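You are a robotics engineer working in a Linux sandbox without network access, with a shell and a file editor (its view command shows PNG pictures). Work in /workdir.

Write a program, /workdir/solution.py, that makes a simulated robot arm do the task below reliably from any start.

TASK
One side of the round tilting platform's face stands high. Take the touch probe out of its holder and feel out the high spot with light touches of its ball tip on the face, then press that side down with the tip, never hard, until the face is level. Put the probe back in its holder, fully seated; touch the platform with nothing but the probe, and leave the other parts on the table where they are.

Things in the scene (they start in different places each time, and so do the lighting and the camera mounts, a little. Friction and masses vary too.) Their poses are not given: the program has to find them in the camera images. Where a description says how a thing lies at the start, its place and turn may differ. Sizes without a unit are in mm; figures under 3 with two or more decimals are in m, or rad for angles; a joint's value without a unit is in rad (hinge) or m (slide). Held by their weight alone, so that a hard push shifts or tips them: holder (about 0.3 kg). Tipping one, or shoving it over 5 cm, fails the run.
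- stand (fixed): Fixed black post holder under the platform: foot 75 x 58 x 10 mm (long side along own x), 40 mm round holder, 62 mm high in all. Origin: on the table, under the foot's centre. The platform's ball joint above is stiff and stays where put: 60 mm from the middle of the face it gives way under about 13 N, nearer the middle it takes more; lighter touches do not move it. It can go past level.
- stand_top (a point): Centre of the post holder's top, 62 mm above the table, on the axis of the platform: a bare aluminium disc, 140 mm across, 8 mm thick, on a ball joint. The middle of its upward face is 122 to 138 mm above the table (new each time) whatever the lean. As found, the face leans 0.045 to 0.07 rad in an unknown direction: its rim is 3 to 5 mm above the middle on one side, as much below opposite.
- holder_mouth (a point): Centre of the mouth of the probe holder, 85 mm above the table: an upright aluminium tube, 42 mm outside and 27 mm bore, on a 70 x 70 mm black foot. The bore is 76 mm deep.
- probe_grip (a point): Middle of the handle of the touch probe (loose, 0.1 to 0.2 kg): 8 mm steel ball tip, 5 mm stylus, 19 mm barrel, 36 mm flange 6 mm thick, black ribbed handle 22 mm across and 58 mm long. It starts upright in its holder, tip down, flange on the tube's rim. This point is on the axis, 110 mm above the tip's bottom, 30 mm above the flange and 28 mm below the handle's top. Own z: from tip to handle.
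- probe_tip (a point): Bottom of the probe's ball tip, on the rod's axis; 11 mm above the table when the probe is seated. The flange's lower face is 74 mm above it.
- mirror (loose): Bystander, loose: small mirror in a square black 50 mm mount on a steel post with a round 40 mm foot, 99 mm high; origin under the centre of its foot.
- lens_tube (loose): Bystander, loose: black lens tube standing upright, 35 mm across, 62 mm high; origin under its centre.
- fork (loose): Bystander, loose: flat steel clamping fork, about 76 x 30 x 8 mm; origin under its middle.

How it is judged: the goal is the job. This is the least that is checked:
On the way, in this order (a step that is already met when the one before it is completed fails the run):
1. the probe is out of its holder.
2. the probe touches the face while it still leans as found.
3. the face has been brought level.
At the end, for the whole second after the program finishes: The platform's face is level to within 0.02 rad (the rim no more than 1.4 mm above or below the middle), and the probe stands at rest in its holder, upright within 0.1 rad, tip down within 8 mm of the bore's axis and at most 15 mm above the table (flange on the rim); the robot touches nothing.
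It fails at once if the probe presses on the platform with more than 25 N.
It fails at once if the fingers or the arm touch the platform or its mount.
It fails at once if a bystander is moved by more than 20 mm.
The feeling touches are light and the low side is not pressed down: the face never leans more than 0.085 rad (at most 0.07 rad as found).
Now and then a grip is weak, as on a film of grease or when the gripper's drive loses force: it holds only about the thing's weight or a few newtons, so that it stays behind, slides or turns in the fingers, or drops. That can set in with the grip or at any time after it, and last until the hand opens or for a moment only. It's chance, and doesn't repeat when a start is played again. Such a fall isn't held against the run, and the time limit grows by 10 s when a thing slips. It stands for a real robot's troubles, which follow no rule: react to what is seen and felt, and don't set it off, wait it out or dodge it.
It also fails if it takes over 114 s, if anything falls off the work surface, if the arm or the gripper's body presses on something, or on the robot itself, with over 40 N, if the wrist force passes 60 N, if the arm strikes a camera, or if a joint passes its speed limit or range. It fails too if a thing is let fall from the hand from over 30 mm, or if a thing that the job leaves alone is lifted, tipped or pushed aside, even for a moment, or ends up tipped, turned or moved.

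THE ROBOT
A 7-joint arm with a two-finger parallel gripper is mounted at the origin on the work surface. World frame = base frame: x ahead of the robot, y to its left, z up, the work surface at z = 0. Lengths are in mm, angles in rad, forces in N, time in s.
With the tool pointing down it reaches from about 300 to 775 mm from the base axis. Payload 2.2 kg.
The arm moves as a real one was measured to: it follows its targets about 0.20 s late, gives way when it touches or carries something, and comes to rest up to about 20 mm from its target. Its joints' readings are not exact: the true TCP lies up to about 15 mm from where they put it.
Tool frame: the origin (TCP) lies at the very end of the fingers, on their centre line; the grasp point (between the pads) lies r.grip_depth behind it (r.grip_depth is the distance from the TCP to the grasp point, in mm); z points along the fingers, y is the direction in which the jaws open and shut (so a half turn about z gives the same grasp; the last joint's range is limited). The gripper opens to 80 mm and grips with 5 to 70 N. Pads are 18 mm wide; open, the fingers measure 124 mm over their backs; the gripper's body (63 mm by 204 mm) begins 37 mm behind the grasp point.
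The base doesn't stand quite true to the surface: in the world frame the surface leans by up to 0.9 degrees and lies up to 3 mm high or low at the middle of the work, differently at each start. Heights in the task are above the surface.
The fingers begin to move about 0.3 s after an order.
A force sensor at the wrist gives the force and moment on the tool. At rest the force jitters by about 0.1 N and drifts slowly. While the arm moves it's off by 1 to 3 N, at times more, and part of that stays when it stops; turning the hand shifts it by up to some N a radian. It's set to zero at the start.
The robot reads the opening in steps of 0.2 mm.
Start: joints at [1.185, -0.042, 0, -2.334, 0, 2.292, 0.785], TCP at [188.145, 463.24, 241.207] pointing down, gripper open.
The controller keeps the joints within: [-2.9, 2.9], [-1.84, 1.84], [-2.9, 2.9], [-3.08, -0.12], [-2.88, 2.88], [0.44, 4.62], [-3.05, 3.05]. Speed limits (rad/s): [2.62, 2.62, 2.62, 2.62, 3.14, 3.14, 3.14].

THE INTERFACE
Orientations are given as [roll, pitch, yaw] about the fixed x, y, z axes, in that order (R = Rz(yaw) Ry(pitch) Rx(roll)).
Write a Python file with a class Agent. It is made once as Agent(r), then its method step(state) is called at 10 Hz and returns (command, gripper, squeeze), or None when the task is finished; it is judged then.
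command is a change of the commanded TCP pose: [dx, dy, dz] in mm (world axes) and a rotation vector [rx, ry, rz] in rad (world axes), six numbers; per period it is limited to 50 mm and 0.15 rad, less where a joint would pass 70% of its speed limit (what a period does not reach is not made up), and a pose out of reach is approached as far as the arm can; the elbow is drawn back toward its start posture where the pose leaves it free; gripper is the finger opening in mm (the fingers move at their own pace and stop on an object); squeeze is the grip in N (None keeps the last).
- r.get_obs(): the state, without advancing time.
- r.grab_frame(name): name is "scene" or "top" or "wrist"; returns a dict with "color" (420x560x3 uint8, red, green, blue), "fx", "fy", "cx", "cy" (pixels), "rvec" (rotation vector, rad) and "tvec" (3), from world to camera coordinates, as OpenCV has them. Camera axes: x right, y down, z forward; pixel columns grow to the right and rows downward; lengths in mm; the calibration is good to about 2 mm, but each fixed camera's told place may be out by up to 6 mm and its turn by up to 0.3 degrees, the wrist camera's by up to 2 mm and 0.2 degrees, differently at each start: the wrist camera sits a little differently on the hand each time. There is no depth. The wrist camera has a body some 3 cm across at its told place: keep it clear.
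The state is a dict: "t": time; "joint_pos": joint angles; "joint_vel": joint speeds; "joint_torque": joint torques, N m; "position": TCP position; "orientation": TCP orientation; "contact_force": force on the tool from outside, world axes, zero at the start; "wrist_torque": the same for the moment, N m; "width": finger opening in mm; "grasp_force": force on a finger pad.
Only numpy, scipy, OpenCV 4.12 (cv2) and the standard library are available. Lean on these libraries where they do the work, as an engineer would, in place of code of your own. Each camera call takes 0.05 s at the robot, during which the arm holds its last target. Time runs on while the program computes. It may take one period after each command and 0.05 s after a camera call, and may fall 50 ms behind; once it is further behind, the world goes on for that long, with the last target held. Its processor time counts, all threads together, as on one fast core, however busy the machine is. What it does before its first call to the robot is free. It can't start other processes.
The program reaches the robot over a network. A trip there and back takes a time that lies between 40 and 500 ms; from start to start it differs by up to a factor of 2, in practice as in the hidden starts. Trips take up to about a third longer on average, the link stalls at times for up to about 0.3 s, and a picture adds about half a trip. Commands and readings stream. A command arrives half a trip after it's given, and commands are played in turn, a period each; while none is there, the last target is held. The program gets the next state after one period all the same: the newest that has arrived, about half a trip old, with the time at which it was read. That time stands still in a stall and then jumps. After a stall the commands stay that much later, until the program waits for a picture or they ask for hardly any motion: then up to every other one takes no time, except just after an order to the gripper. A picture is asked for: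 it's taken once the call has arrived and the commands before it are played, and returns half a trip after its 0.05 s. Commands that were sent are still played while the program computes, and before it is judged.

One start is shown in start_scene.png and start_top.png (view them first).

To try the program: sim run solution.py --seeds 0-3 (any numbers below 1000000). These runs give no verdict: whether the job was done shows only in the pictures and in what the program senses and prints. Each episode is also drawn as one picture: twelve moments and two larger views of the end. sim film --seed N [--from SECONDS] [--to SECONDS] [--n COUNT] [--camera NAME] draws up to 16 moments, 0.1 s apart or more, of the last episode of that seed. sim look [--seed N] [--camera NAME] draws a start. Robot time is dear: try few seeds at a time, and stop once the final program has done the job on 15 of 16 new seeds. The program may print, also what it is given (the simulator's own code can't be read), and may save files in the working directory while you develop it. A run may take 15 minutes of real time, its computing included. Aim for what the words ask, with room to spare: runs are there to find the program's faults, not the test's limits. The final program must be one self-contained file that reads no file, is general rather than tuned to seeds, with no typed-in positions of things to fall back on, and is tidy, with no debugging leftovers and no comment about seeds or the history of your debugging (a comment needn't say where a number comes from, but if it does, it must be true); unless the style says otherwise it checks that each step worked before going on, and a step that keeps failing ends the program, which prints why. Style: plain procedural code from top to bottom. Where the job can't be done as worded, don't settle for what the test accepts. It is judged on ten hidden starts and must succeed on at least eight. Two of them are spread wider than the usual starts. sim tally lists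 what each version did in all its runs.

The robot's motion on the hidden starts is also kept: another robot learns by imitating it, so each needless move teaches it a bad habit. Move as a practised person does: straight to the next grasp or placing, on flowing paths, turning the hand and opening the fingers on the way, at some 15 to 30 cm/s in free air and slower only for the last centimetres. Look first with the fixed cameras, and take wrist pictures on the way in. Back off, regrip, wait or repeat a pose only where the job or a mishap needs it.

View /workdir/start_scene.png

View /workdir/start_top.png

```bash
cd /workdir; ls -la; sim --help; sim run --help; sim look --help; sim film --help; nproc; python3 -c "import matplotlib; print('mpl')"
```

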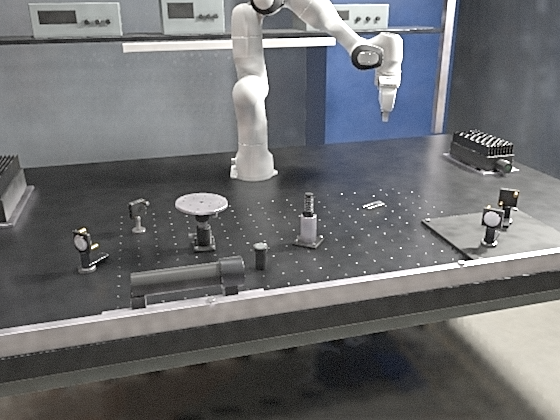

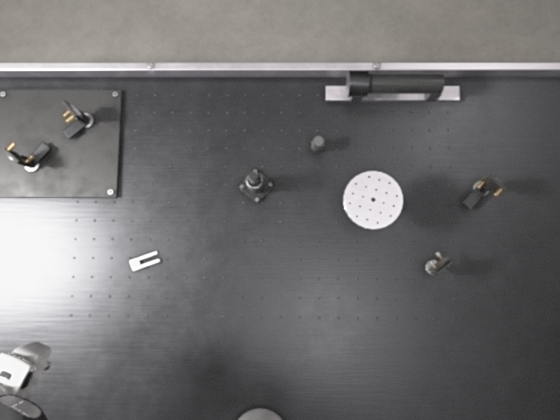

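```text
total 624
drwxr-xr-x  3 agent agent   4096 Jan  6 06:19 .
drwxr-xr-x 23 root  root    4096 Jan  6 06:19 ..
drwxr-xr-x  2 agent agent   4096 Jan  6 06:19 pics
-rw-r--r--  1 agent agent 357482 Jan  1  1970 start_scene.png
-rw-r--r--  1 agent agent 262147 Jan  1  1970 start_top.png
usage: sim [-h] {run,look,film,tally} ...

positional arguments:
  {run,look,film,tally}

options:
  -h, --help            show this help message and exit
usage: sim run [-h] [--seeds SEEDS] [--film] program

positional arguments:
  program

options:
  -h, --help     show this help message and exit
  --seeds SEEDS
  --film
usage: sim look [-h] [--seed SEED] [--camera CAMERA]

options:
  -h, --help       show this help message and exit
  --seed SEED
  --camera CAMERA
usage: sim film [-h] [--seed SEED] [--from START] [--to STOP] [--n N]
                [--camera CAMERA]

options:
  -h, --help       show this help message and exit
  --seed SEED
  --from START
  --to STOP
  --n N
  --camera CAMERA
4
Traceback (most recent call last):
  File "<string>", line 1, in <module>
    import matplotlib; print('mpl')
    ^^^^^^^^^^^^^^^^^
ModuleNotFoundError: No module named 'matplotlib'
```

```bash
cd /workdir; for s in 0 1 2; do sim look --seed $s; done; sim look --seed 0 --camera wrist; ls pics; sim tally
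```

```text
picture: /workdir/pics/look_1.png
picture: /workdir/pics/look_2.png
picture: /workdir/pics/look_3.png
picture: /workdir/pics/look_4.png
look_1.png
look_2.png
look_3.png
look_4.png
no runs yet
```

View /workdir/pics/look_1.png

View /workdir/pics/look_2.png

View /workdir/pics/look_4.png

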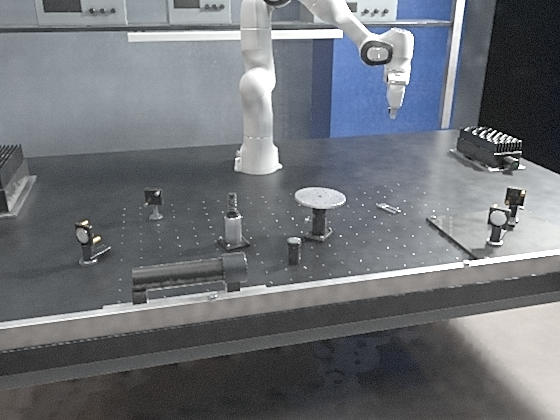

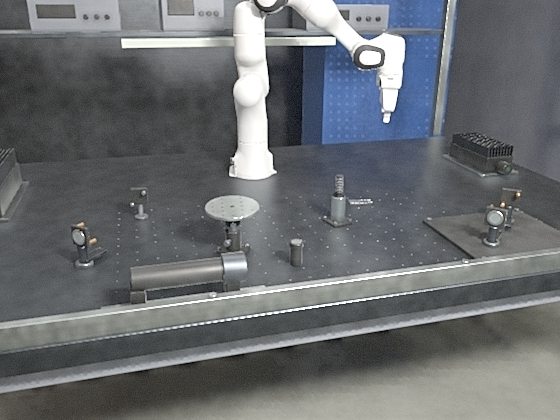

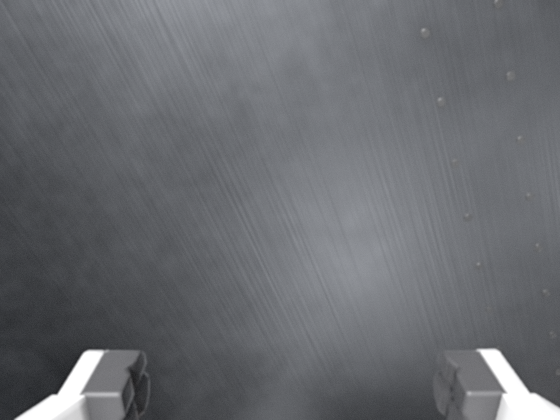

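```bash
cd /workdir; mkdir -p data; cat > cap.py <<'E'
import pickle, glob, time, numpy as np
class Agent:
    def __init__(s, r): s.r=r
    def step(s, st):
        d={n:s.r.grab_frame(n) for n in ("scene","top","wrist")}
        d['st']=st; d['gd']=s.r.grip_depth
        pickle.dump(d,open('/workdir/data/cap_%d.pkl'%time.time_ns(),'wb'))
        print(st['t'], s.r.get_obs()['t'], s.r.grip_depth)
        return None
E
time sim run cap.py --seeds 0-11; ls data
python3 - <<'E'
import pickle,glob,cv2,numpy as np
np.set_printoptions(precision=3,suppress=True)
for f in sorted(glob.glob('data/cap*'))[:3]:
    d=pickle.load(open(f,'rb'))
    print(d['st'])
    for n in ("scene","top","wrist"):
        c=d[n];R=cv2.Rodrigues(np.array(c['rvec'],float))[0]
        print(n,{k:v for k,v in c.items() if k!='color'},-R.T@np.array(c['tvec']),R)
E
```

```text
seed 0: ran (2.58 s)
  peaks (forces smoothed over 0.04 s; joint_speed as a share of its limit): {'wrist_N': 0.03, 'joint_speed': 0.0}
  printed:
    0.0 1.1667 8.8
seed 1: ran (2.46 s)
  peaks (forces smoothed over 0.04 s; joint_speed as a share of its limit): {'wrist_N': 0.03, 'joint_speed': 0.0}
  printed:
    0.0 1.025 8.8
seed 2: ran (2.78 s)
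  peaks (forces smoothed over 0.04 s; joint_speed as a share of its limit): {'wrist_N': 0.03, 'joint_speed': 0.0}
  printed:
    0.0 1.275 8.8
seed 3: ran (2.85 s)
  peaks (forces smoothed over 0.04 s; joint_speed as a share of its limit): {'wrist_N': 0.04, 'joint_speed': 0.0}
  printed:
    0.0 1.4083 8.8
seed 4: ran (2.59 s)
  peaks (forces smoothed over 0.04 s; joint_speed as a share of its limit): {'wrist_N': 0.02, 'joint_speed': 0.0}
  printed:
    0.0 1.175 8.8
seed 5: ran (2.51 s)
  peaks (forces smoothed over 0.04 s; joint_speed as a share of its limit): {'wrist_N': 0.03, 'joint_speed': 0.0}
  printed:
    0.0 1.1083 8.8
seed 6: ran (2.32 s)
  peaks (forces smoothed over 0.04 s; joint_speed as a share of its limit): {'wrist_N': 0.03, 'joint_speed': 0.0}
  printed:
    0.0 0.9167 8.8
seed 7: ran (3.03 s)
  peaks (forces smoothed over 0.04 s; joint_speed as a share of its limit): {'wrist_N': 0.06, 'joint_speed': 0.0}
  printed:
    0.0 1.5667 8.8
seed 8: ran (2.29 s)
  peaks (forces smoothed over 0.04 s; joint_speed as a share of its limit): {'wrist_N': 0.03, 'joint_speed': 0.0}
  printed:
    0.0 0.9083 8.8
seed 9: ran (2.27 s)
  peaks (forces smoothed over 0.04 s; joint_speed as a share of its limit): {'wrist_N': 0.03, 'joint_speed': 0.0}
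  printed:
    0.0 0.8667 8.8
seed 10: ran (2.39 s)
  peaks (forces smoothed over 0.04 s; joint_speed as a share of its limit): {'wrist_N': 0.03, 'joint_speed': 0.0}
  printed:
    0.0 0.9083 8.8
seed 11: ran (2.96 s)
  peaks (forces smoothed over 0.04 s; joint_speed as a share of its limit): {'wrist_N': 0.04, 'joint_speed': 0.0}
  printed:
    0.0 1.5083 8.8
12 run
cap_1799216431511786324.pkl
cap_1799216431780845669.pkl
cap_1799216431925940941.pkl
cap_1799216435473236348.pkl
cap_1799216439869765869.pkl
cap_1799216440129996697.pkl
cap_1799216440618817765.pkl
cap_1799216445566106597.pkl
cap_1799216447466408556.pkl
cap_1799216448233022090.pkl
cap_1799216449770136030.pkl
cap_1799216452048291507.pkl
{'t': 0.0, 'joint_pos': array([ 1.185, -0.039,  0.   , -2.339, -0.   ,  2.292,  0.785]), 'joint_vel': array([ 0.001,  0.001,  0.001, -0.001,  0.001,  0.   ,  0.   ]), 'joint_torque': array([ -0.039, -27.835,  -0.079,  21.42 ,   0.464,   2.512,   0.04 ]), 'position': array([187.313, 461.297, 237.962]), 'orientation': array([3.142, 0.007, 1.185]), 'contact_force': array([0., 0., 0.]), 'wrist_torque': array([ 0.001,  0.005, -0.003]), 'grasp_force': 0.0, 'width': 80.444}
scene {'fx': 521.7277860069721, 'fy': 521.7277860069721, 'cx': 280.94534019686984, 'cy': 204.01955775946598, 'rvec': array([ 1.629,  1.26 , -0.864]), 'tvec': array([ -75.76 , -139.792, 2059.544])} [1923.554 -399.035  638.526] [[ 0.244  0.97  -0.011]
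 [ 0.36  -0.101 -0.928]
 [-0.901  0.223 -0.373]]
top {'fx': 468.1511714462721, 'fy': 468.1511714462721, 'cx': 276.26451788319997, 'cy': 210.5834988304422, 'rvec': array([ 2.177, -2.143,  0.159]), 'tvec': array([ -77.688,  594.034, 1185.285])} [ 433.979  -50.91  1254.146] [[ 0.014 -1.     0.016]
 [-0.991 -0.016 -0.131]
 [ 0.132 -0.014 -0.991]]
wrist {'fx': 420.3385685311538, 'fy': 420.3385685311538, 'cx': 278.1177792230057, 'cy': 211.93999884875942, 'rvec': array([-2.699,  0.528,  0.106]), 'tvec': array([  2.939, 408.833, 528.907])} [216.358 539.878 329.571] [[ 0.926 -0.377 -0.   ]
 [-0.347 -0.854  0.387]
 [-0.146 -0.358 -0.922]]
{'t': 0.0, 'joint_pos': array([ 1.185, -0.039,  0.   , -2.339, -0.   ,  2.292,  0.785]), 'joint_vel': array([-0.002, -0.   , -0.001,  0.   ,  0.001,  0.002,  0.   ]), 'joint_torque': array([ -0.094, -27.77 ,  -0.13 ,  21.453,   0.464,   2.517,   0.046]), 'position': array([187.329, 461.267, 237.969]), 'orientation': array([3.142, 0.007, 1.185]), 'contact_force': array([0., 0., 0.]), 'wrist_torque': array([-0.002, -0.002, -0.004]), 'grasp_force': 0.0, 'width': 80.444}
scene {'fx': 521.7277860069721, 'fy': 521.7277860069721, 'cx': 280.94534019686984, 'cy': 204.01955775946598, 'rvec': array([ 1.618,  1.266, -0.838]), 'tvec': array([ -93.159, -124.53 , 2049.002])} [1906.109 -404.008  652.78 ] [[ 0.249  0.968  0.014]
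 [ 0.366 -0.081 -0.927]
 [-0.897  0.236 -0.374]]
top {'fx': 468.1511714462721, 'fy': 468.1511714462721, 'cx': 276.26451788319997, 'cy': 210.5834988304422, 'rvec': array([ 2.146, -2.163,  0.128]), 'tvec': array([ -64.556,  593.619, 1167.014])} [ 443.685  -75.662 1231.215] [[-0.007 -1.    -0.006]
 [-0.992  0.008 -0.124]
 [ 0.124  0.005 -0.992]]
wrist {'fx': 420.3385685311538, 'fy': 420.3385685311538, 'cx': 278.1177792230057, 'cy': 211.93999884875942, 'rvec': array([-2.699,  0.528,  0.106]), 'tvec': array([  2.941, 408.834, 528.907])} [216.358 539.88  329.569] [[ 0.926 -0.377 -0.   ]
 [-0.347 -0.854  0.387]
 [-0.146 -0.358 -0.922]]
{'t': 0.0, 'joint_pos': array([ 1.185, -0.039,  0.   , -2.339,  0.   ,  2.292,  0.785]), 'joint_vel': array([-0.002, -0.001,  0.002,  0.001,  0.001,  0.002,  0.001]), 'joint_torque': array([ -0.321, -27.479,  -0.358,  21.601,   0.477,   2.543,   0.045]), 'position': array([187.339, 461.276, 237.938]), 'orientation': array([-3.142,  0.007,  1.185]), 'contact_force': array([0., 0., 0.]), 'wrist_torque': array([ 0.004, -0.008,  0.003]), 'grasp_force': 0.0, 'width': 80.444}
scene {'fx': 521.7277860069721, 'fy': 521.7277860069721, 'cx': 280.94534019686984, 'cy': 204.01955775946598, 'rvec': array([ 1.608,  1.228, -0.849]), 'tvec': array([-110.171, -118.481, 2044.517])} [1916.257 -419.46   598.532] [[ 0.267  0.964  0.005]
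 [ 0.336 -0.088 -0.938]
 [-0.903  0.252 -0.347]]
top {'fx': 468.1511714462721, 'fy': 468.1511714462721, 'cx': 276.26451788319997, 'cy': 210.5834988304422, 'rvec': array([ 2.136, -2.18 ,  0.13 ]), 'tvec': array([ -42.01 ,  590.713, 1188.637])} [ 441.399  -53.781 1251.335] [[-0.02  -1.    -0.002]
 [-0.992  0.02  -0.121]
 [ 0.121 -0.    -0.993]]
wrist {'fx': 420.3385685311538, 'fy': 420.3385685311538, 'cx': 278.1177792230057, 'cy': 211.93999884875942, 'rvec': array([-2.699,  0.528,  0.106]), 'tvec': array([  2.941, 408.841, 528.907])} [216.361 539.889 329.561] [[ 0.926 -0.377 -0.   ]
 [-0.347 -0.854  0.387]
 [-0.146 -0.358 -0.922]]

real	0m29.566s
user	0m0.074s
sys	0m0.050s
```

```bash
cd /workdir; python3 - <<'E'
import pickle,glob,cv2,numpy as np
D=[pickle.load(open(f,'rb')) for f in sorted(glob.glob('data/cap*'))]
for n,sl in (('top',(slice(70,330),slice(100,500))),('scene',(slice(150,310),slice(110,430)))):
    ims=[cv2.resize(d[n]['color'][sl][:,:,::-1],None,fx=1.5 if n=='top' else 2,fy=1.5 if n=='top' else 2,interpolation=cv2.INTER_CUBIC) for d in D]
    cv2.imwrite(n+'_m.png',np.vstack([np.hstack(ims[i:i+3]) for i in range(0,12,3)]))
E
```

View /workdir/top_m.png

View /workdir/scene_m.png

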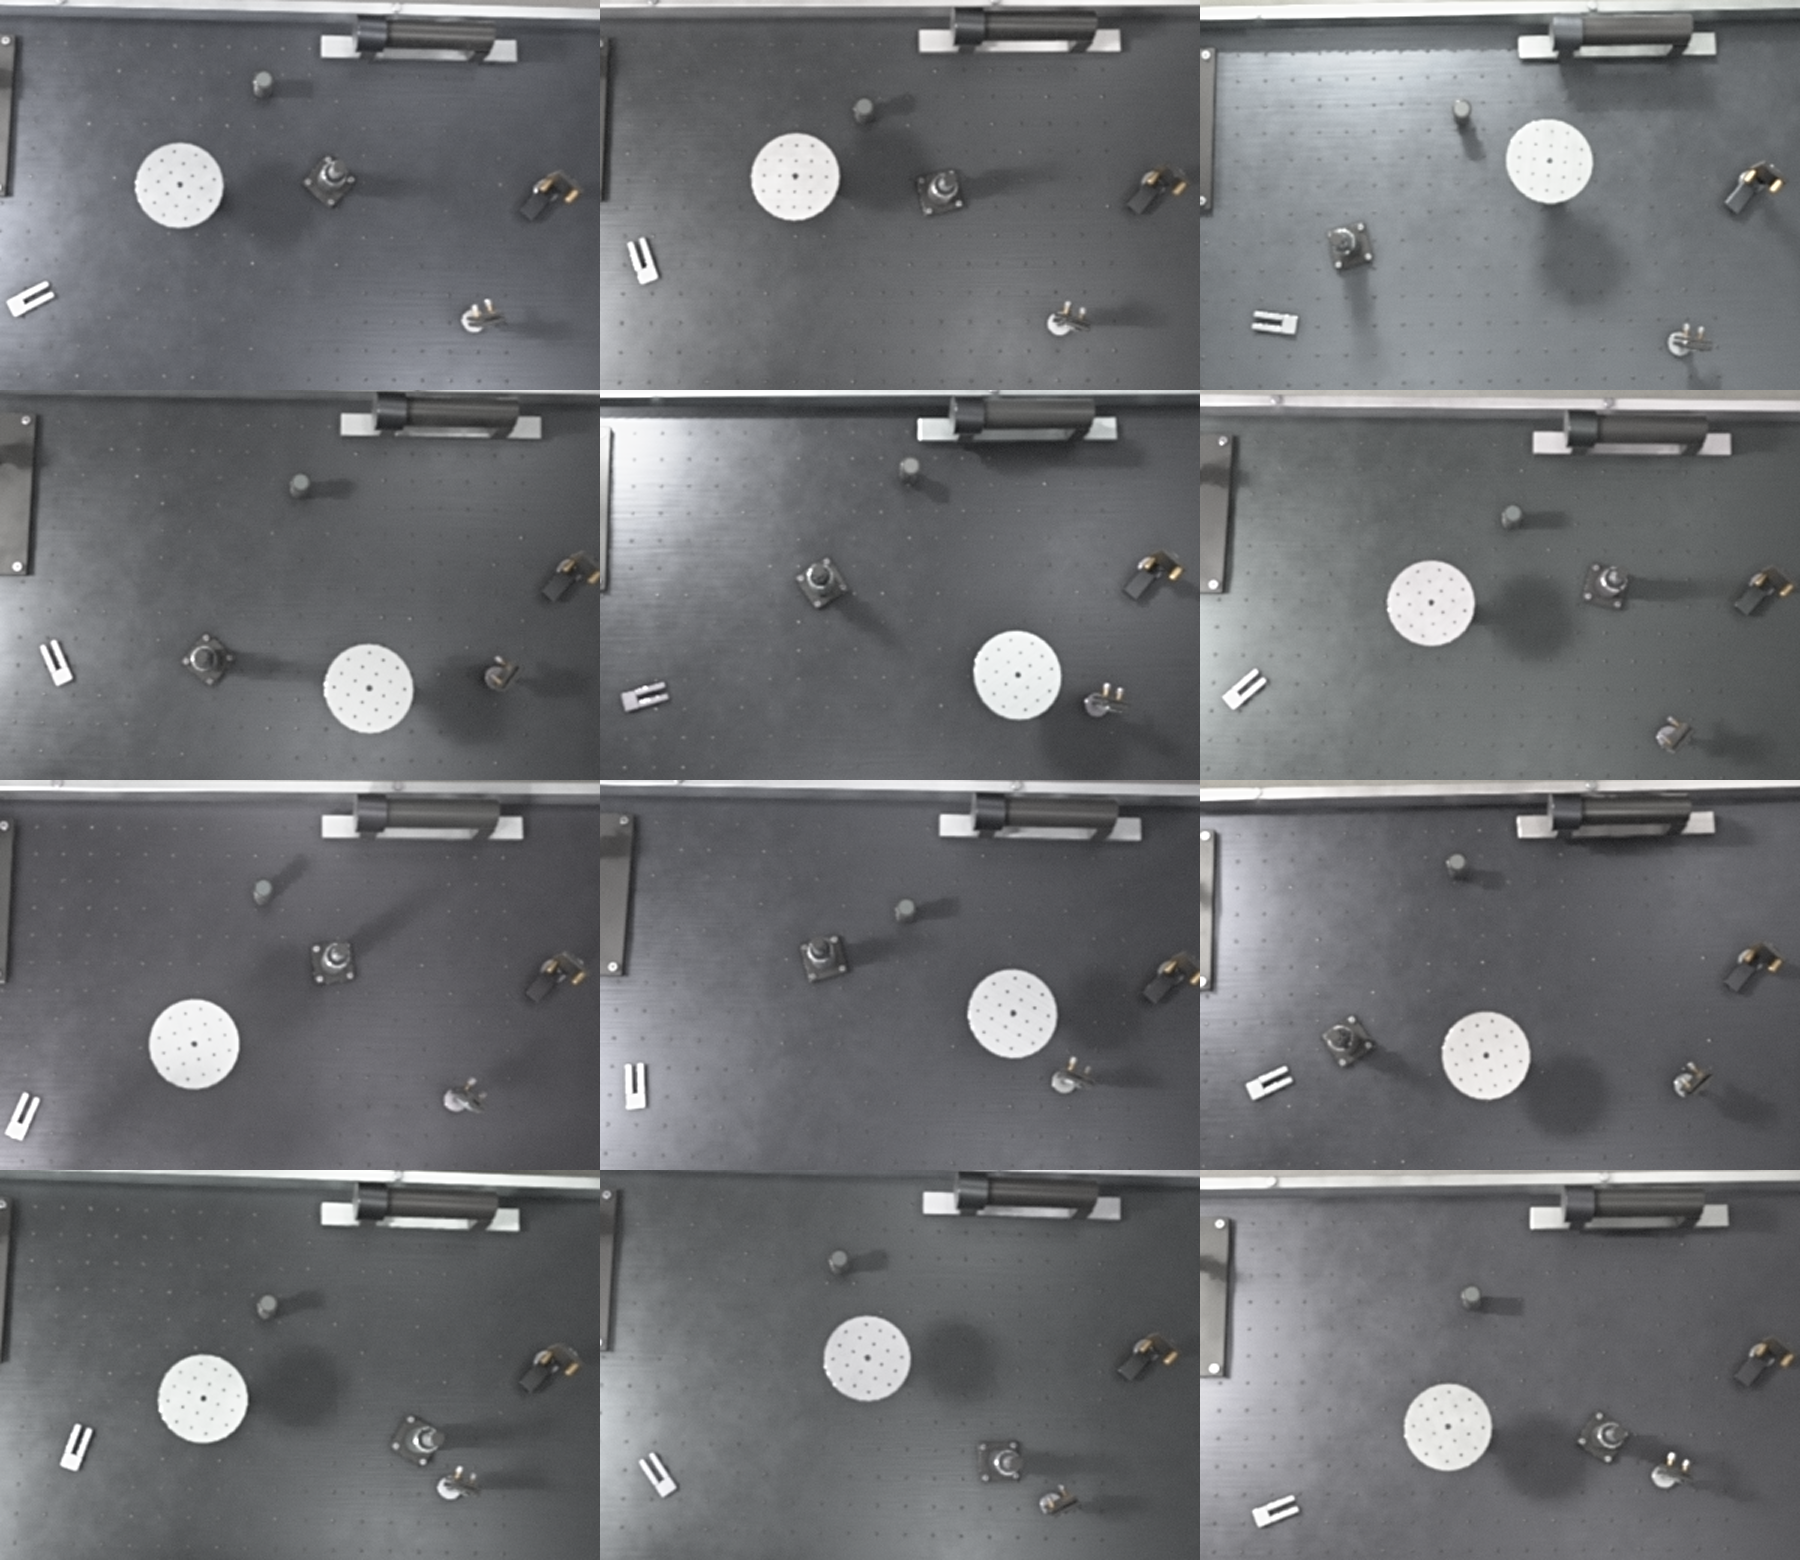

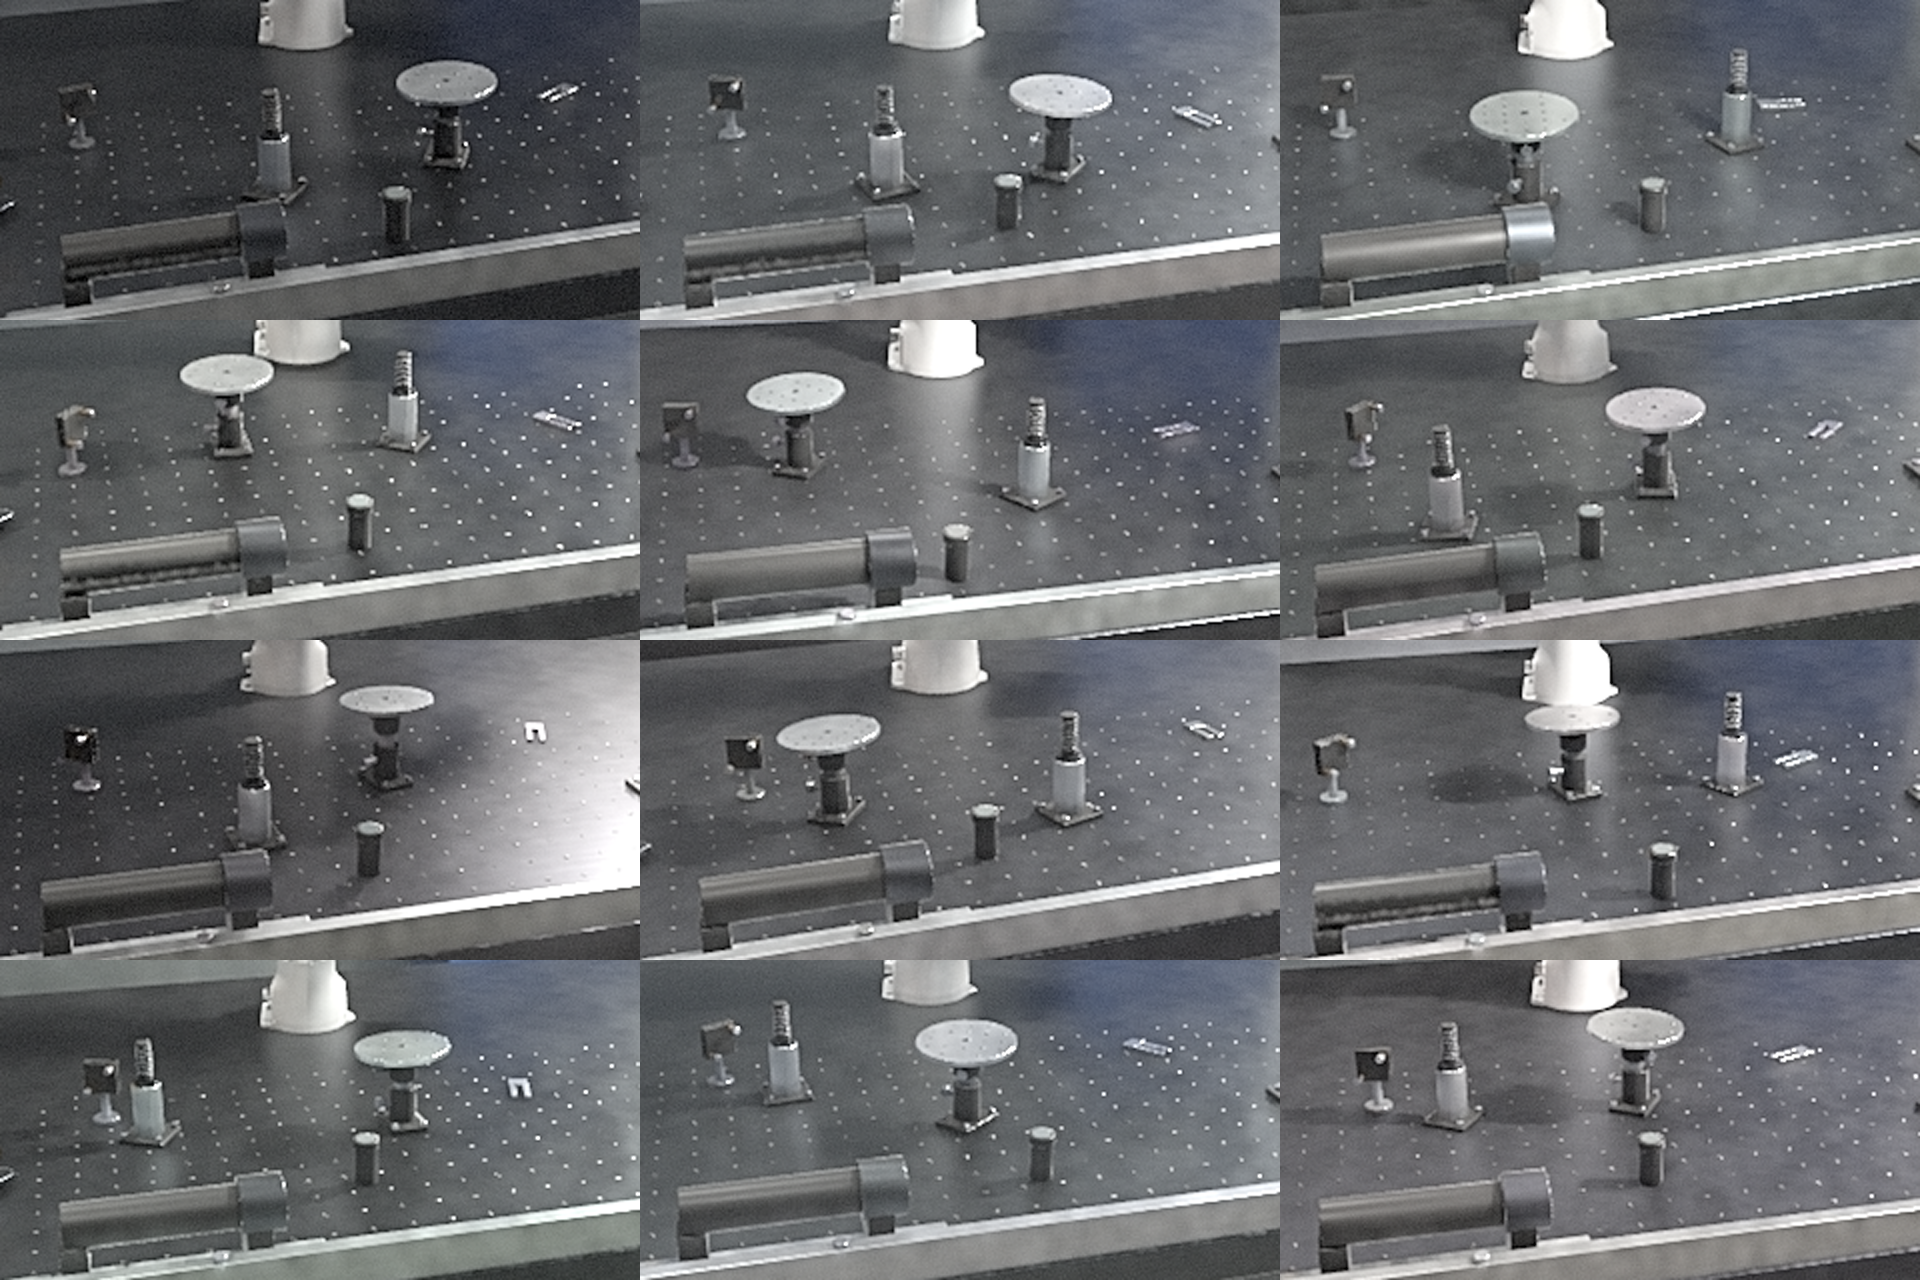

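```bash
cd /workdir; cat > fx.py <<'E'
import numpy as np, cv2
def cam_of(f):
    R=cv2.Rodrigues(np.asarray(f['rvec'],float))[0]; t=np.asarray(f['tvec'],float).ravel()
    K=np.array([[f['fx'],0,f['cx']],[0,f['fy'],f['cy']],[0,0,1]])
    return dict(R=R,t=t,K=K,eye=-R.T@t,gray=cv2.cvtColor(f['color'],cv2.COLOR_RGB2GRAY).astype(np.float32))
def project(c,P):
    q=(np.asarray(P)@c['R'].T+c['t'])@c['K'].T
    return q[...,:2]/q[...,2:]
def plan_view(c,img,z,x0,y0,nx,ny,step):
    A=np.array([[0,step,x0],[step,0,y0],[0,0,z]],float)
    H=c['K']@(c['R']@A+np.outer(c['t'],[0,0,1]))
    return cv2.warpPerspective(img,H,(ny,nx),flags=cv2.INTER_LINEAR|cv2.WARP_INVERSE_MAP,borderMode=cv2.BORDER_REPLICATE)
def find_disc(top):
    s=2.5;x0,y0=150,-560
    v=plan_view(top,top['gray'],130,x0,y0,290,450,s)
    g=np.hypot(*np.mgrid[-34:35,-34:35])*s
    T=(g<70).astype(np.float32)
    m=cv2.matchTemplate(v,T,cv2.TM_CCOEFF_NORMED)
    _,sc,_,(j,i)=cv2.minMaxLoc(m)
    return np.array([x0+(i+34)*s,y0+(j+34)*s,130]),sc
E
python3 - <<'E'
import pickle,glob,cv2,numpy as np
from fx import *
D=[pickle.load(open(f,'rb')) for f in sorted(glob.glob('data/cap*'))]
H=[(330,182),(941,191),(1350,246),(208,659),(821,583),(1606,585),(332,962),(824,958),(1348,1041),(418,1441),(1000,1461),(1603,1437)]
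A=[];B=[]
for k,d in enumerate(D):
    top=cam_of(d['top']);sc=cam_of(d['scene'])
    u=(H[k][0]%600+.5)/1.5-.5+100;v=(H[k][1]%390+.5)/1.5-.5+70
    r=top['R'].T@np.linalg.solve(top['K'],[u,v,1]);p=top['eye']+r*(8-top['eye'][2])/r[2]
    print(find_disc(top),p.round())
    A.append(cv2.resize(cv2.getRectSubPix(d['top']['color'],(50,50),(u,v)),None,fx=6,fy=6,interpolation=cv2.INTER_CUBIC))
    B.append(cv2.resize(cv2.getRectSubPix(d['scene']['color'],(50,70),tuple(project(sc,p+[0,0,65]))),None,fx=6,fy=6,interpolation=cv2.INTER_CUBIC))
cv2.imwrite('m.png',np.vstack([np.hstack(A[:6]),np.hstack(B[:6]),np.hstack(A[6:]),np.hstack(B[6:])])[:,:,::-1])
E
```

View /workdir/m.png

```text
(array([625. ,  72.5, 130. ]), 0.9642767310142517) [ 654. -186.    8.]
(array([637.5,  42.5, 130. ]), 0.9692685604095459) [ 631. -204.    8.]
(array([ 660. , -192.5,  130. ]), 0.9512171149253845) [535. 151.   8.]
(array([ 425., -210.,  130.]), 0.9654639959335327) [469.  56.   8.]
(array([ 450. , -302.5,  130. ]), 0.9709569811820984) [618.  10.   8.]
(array([580.,   5., 130.]), 0.9730308055877686) [ 630. -302.    8.]
(array([502.5,  40. , 130. ]), 0.9658117294311523) [ 651. -190.    8.]
(array([ 545., -280.,  130.]), 0.975530743598938) [650.  31.   8.]
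(array([485., -90., 130.]), 0.9740384817123413) [520. 147.   8.]
(array([550.,  25., 130.]), 0.9710596203804016) [ 492. -351.    8.]
(array([597.5, -75. , 130. ]), 0.9722692966461182) [ 433. -316.    8.]
(array([502.5, -20. , 130. ]), 0.9646193385124207) [ 489. -291.    8.]
```

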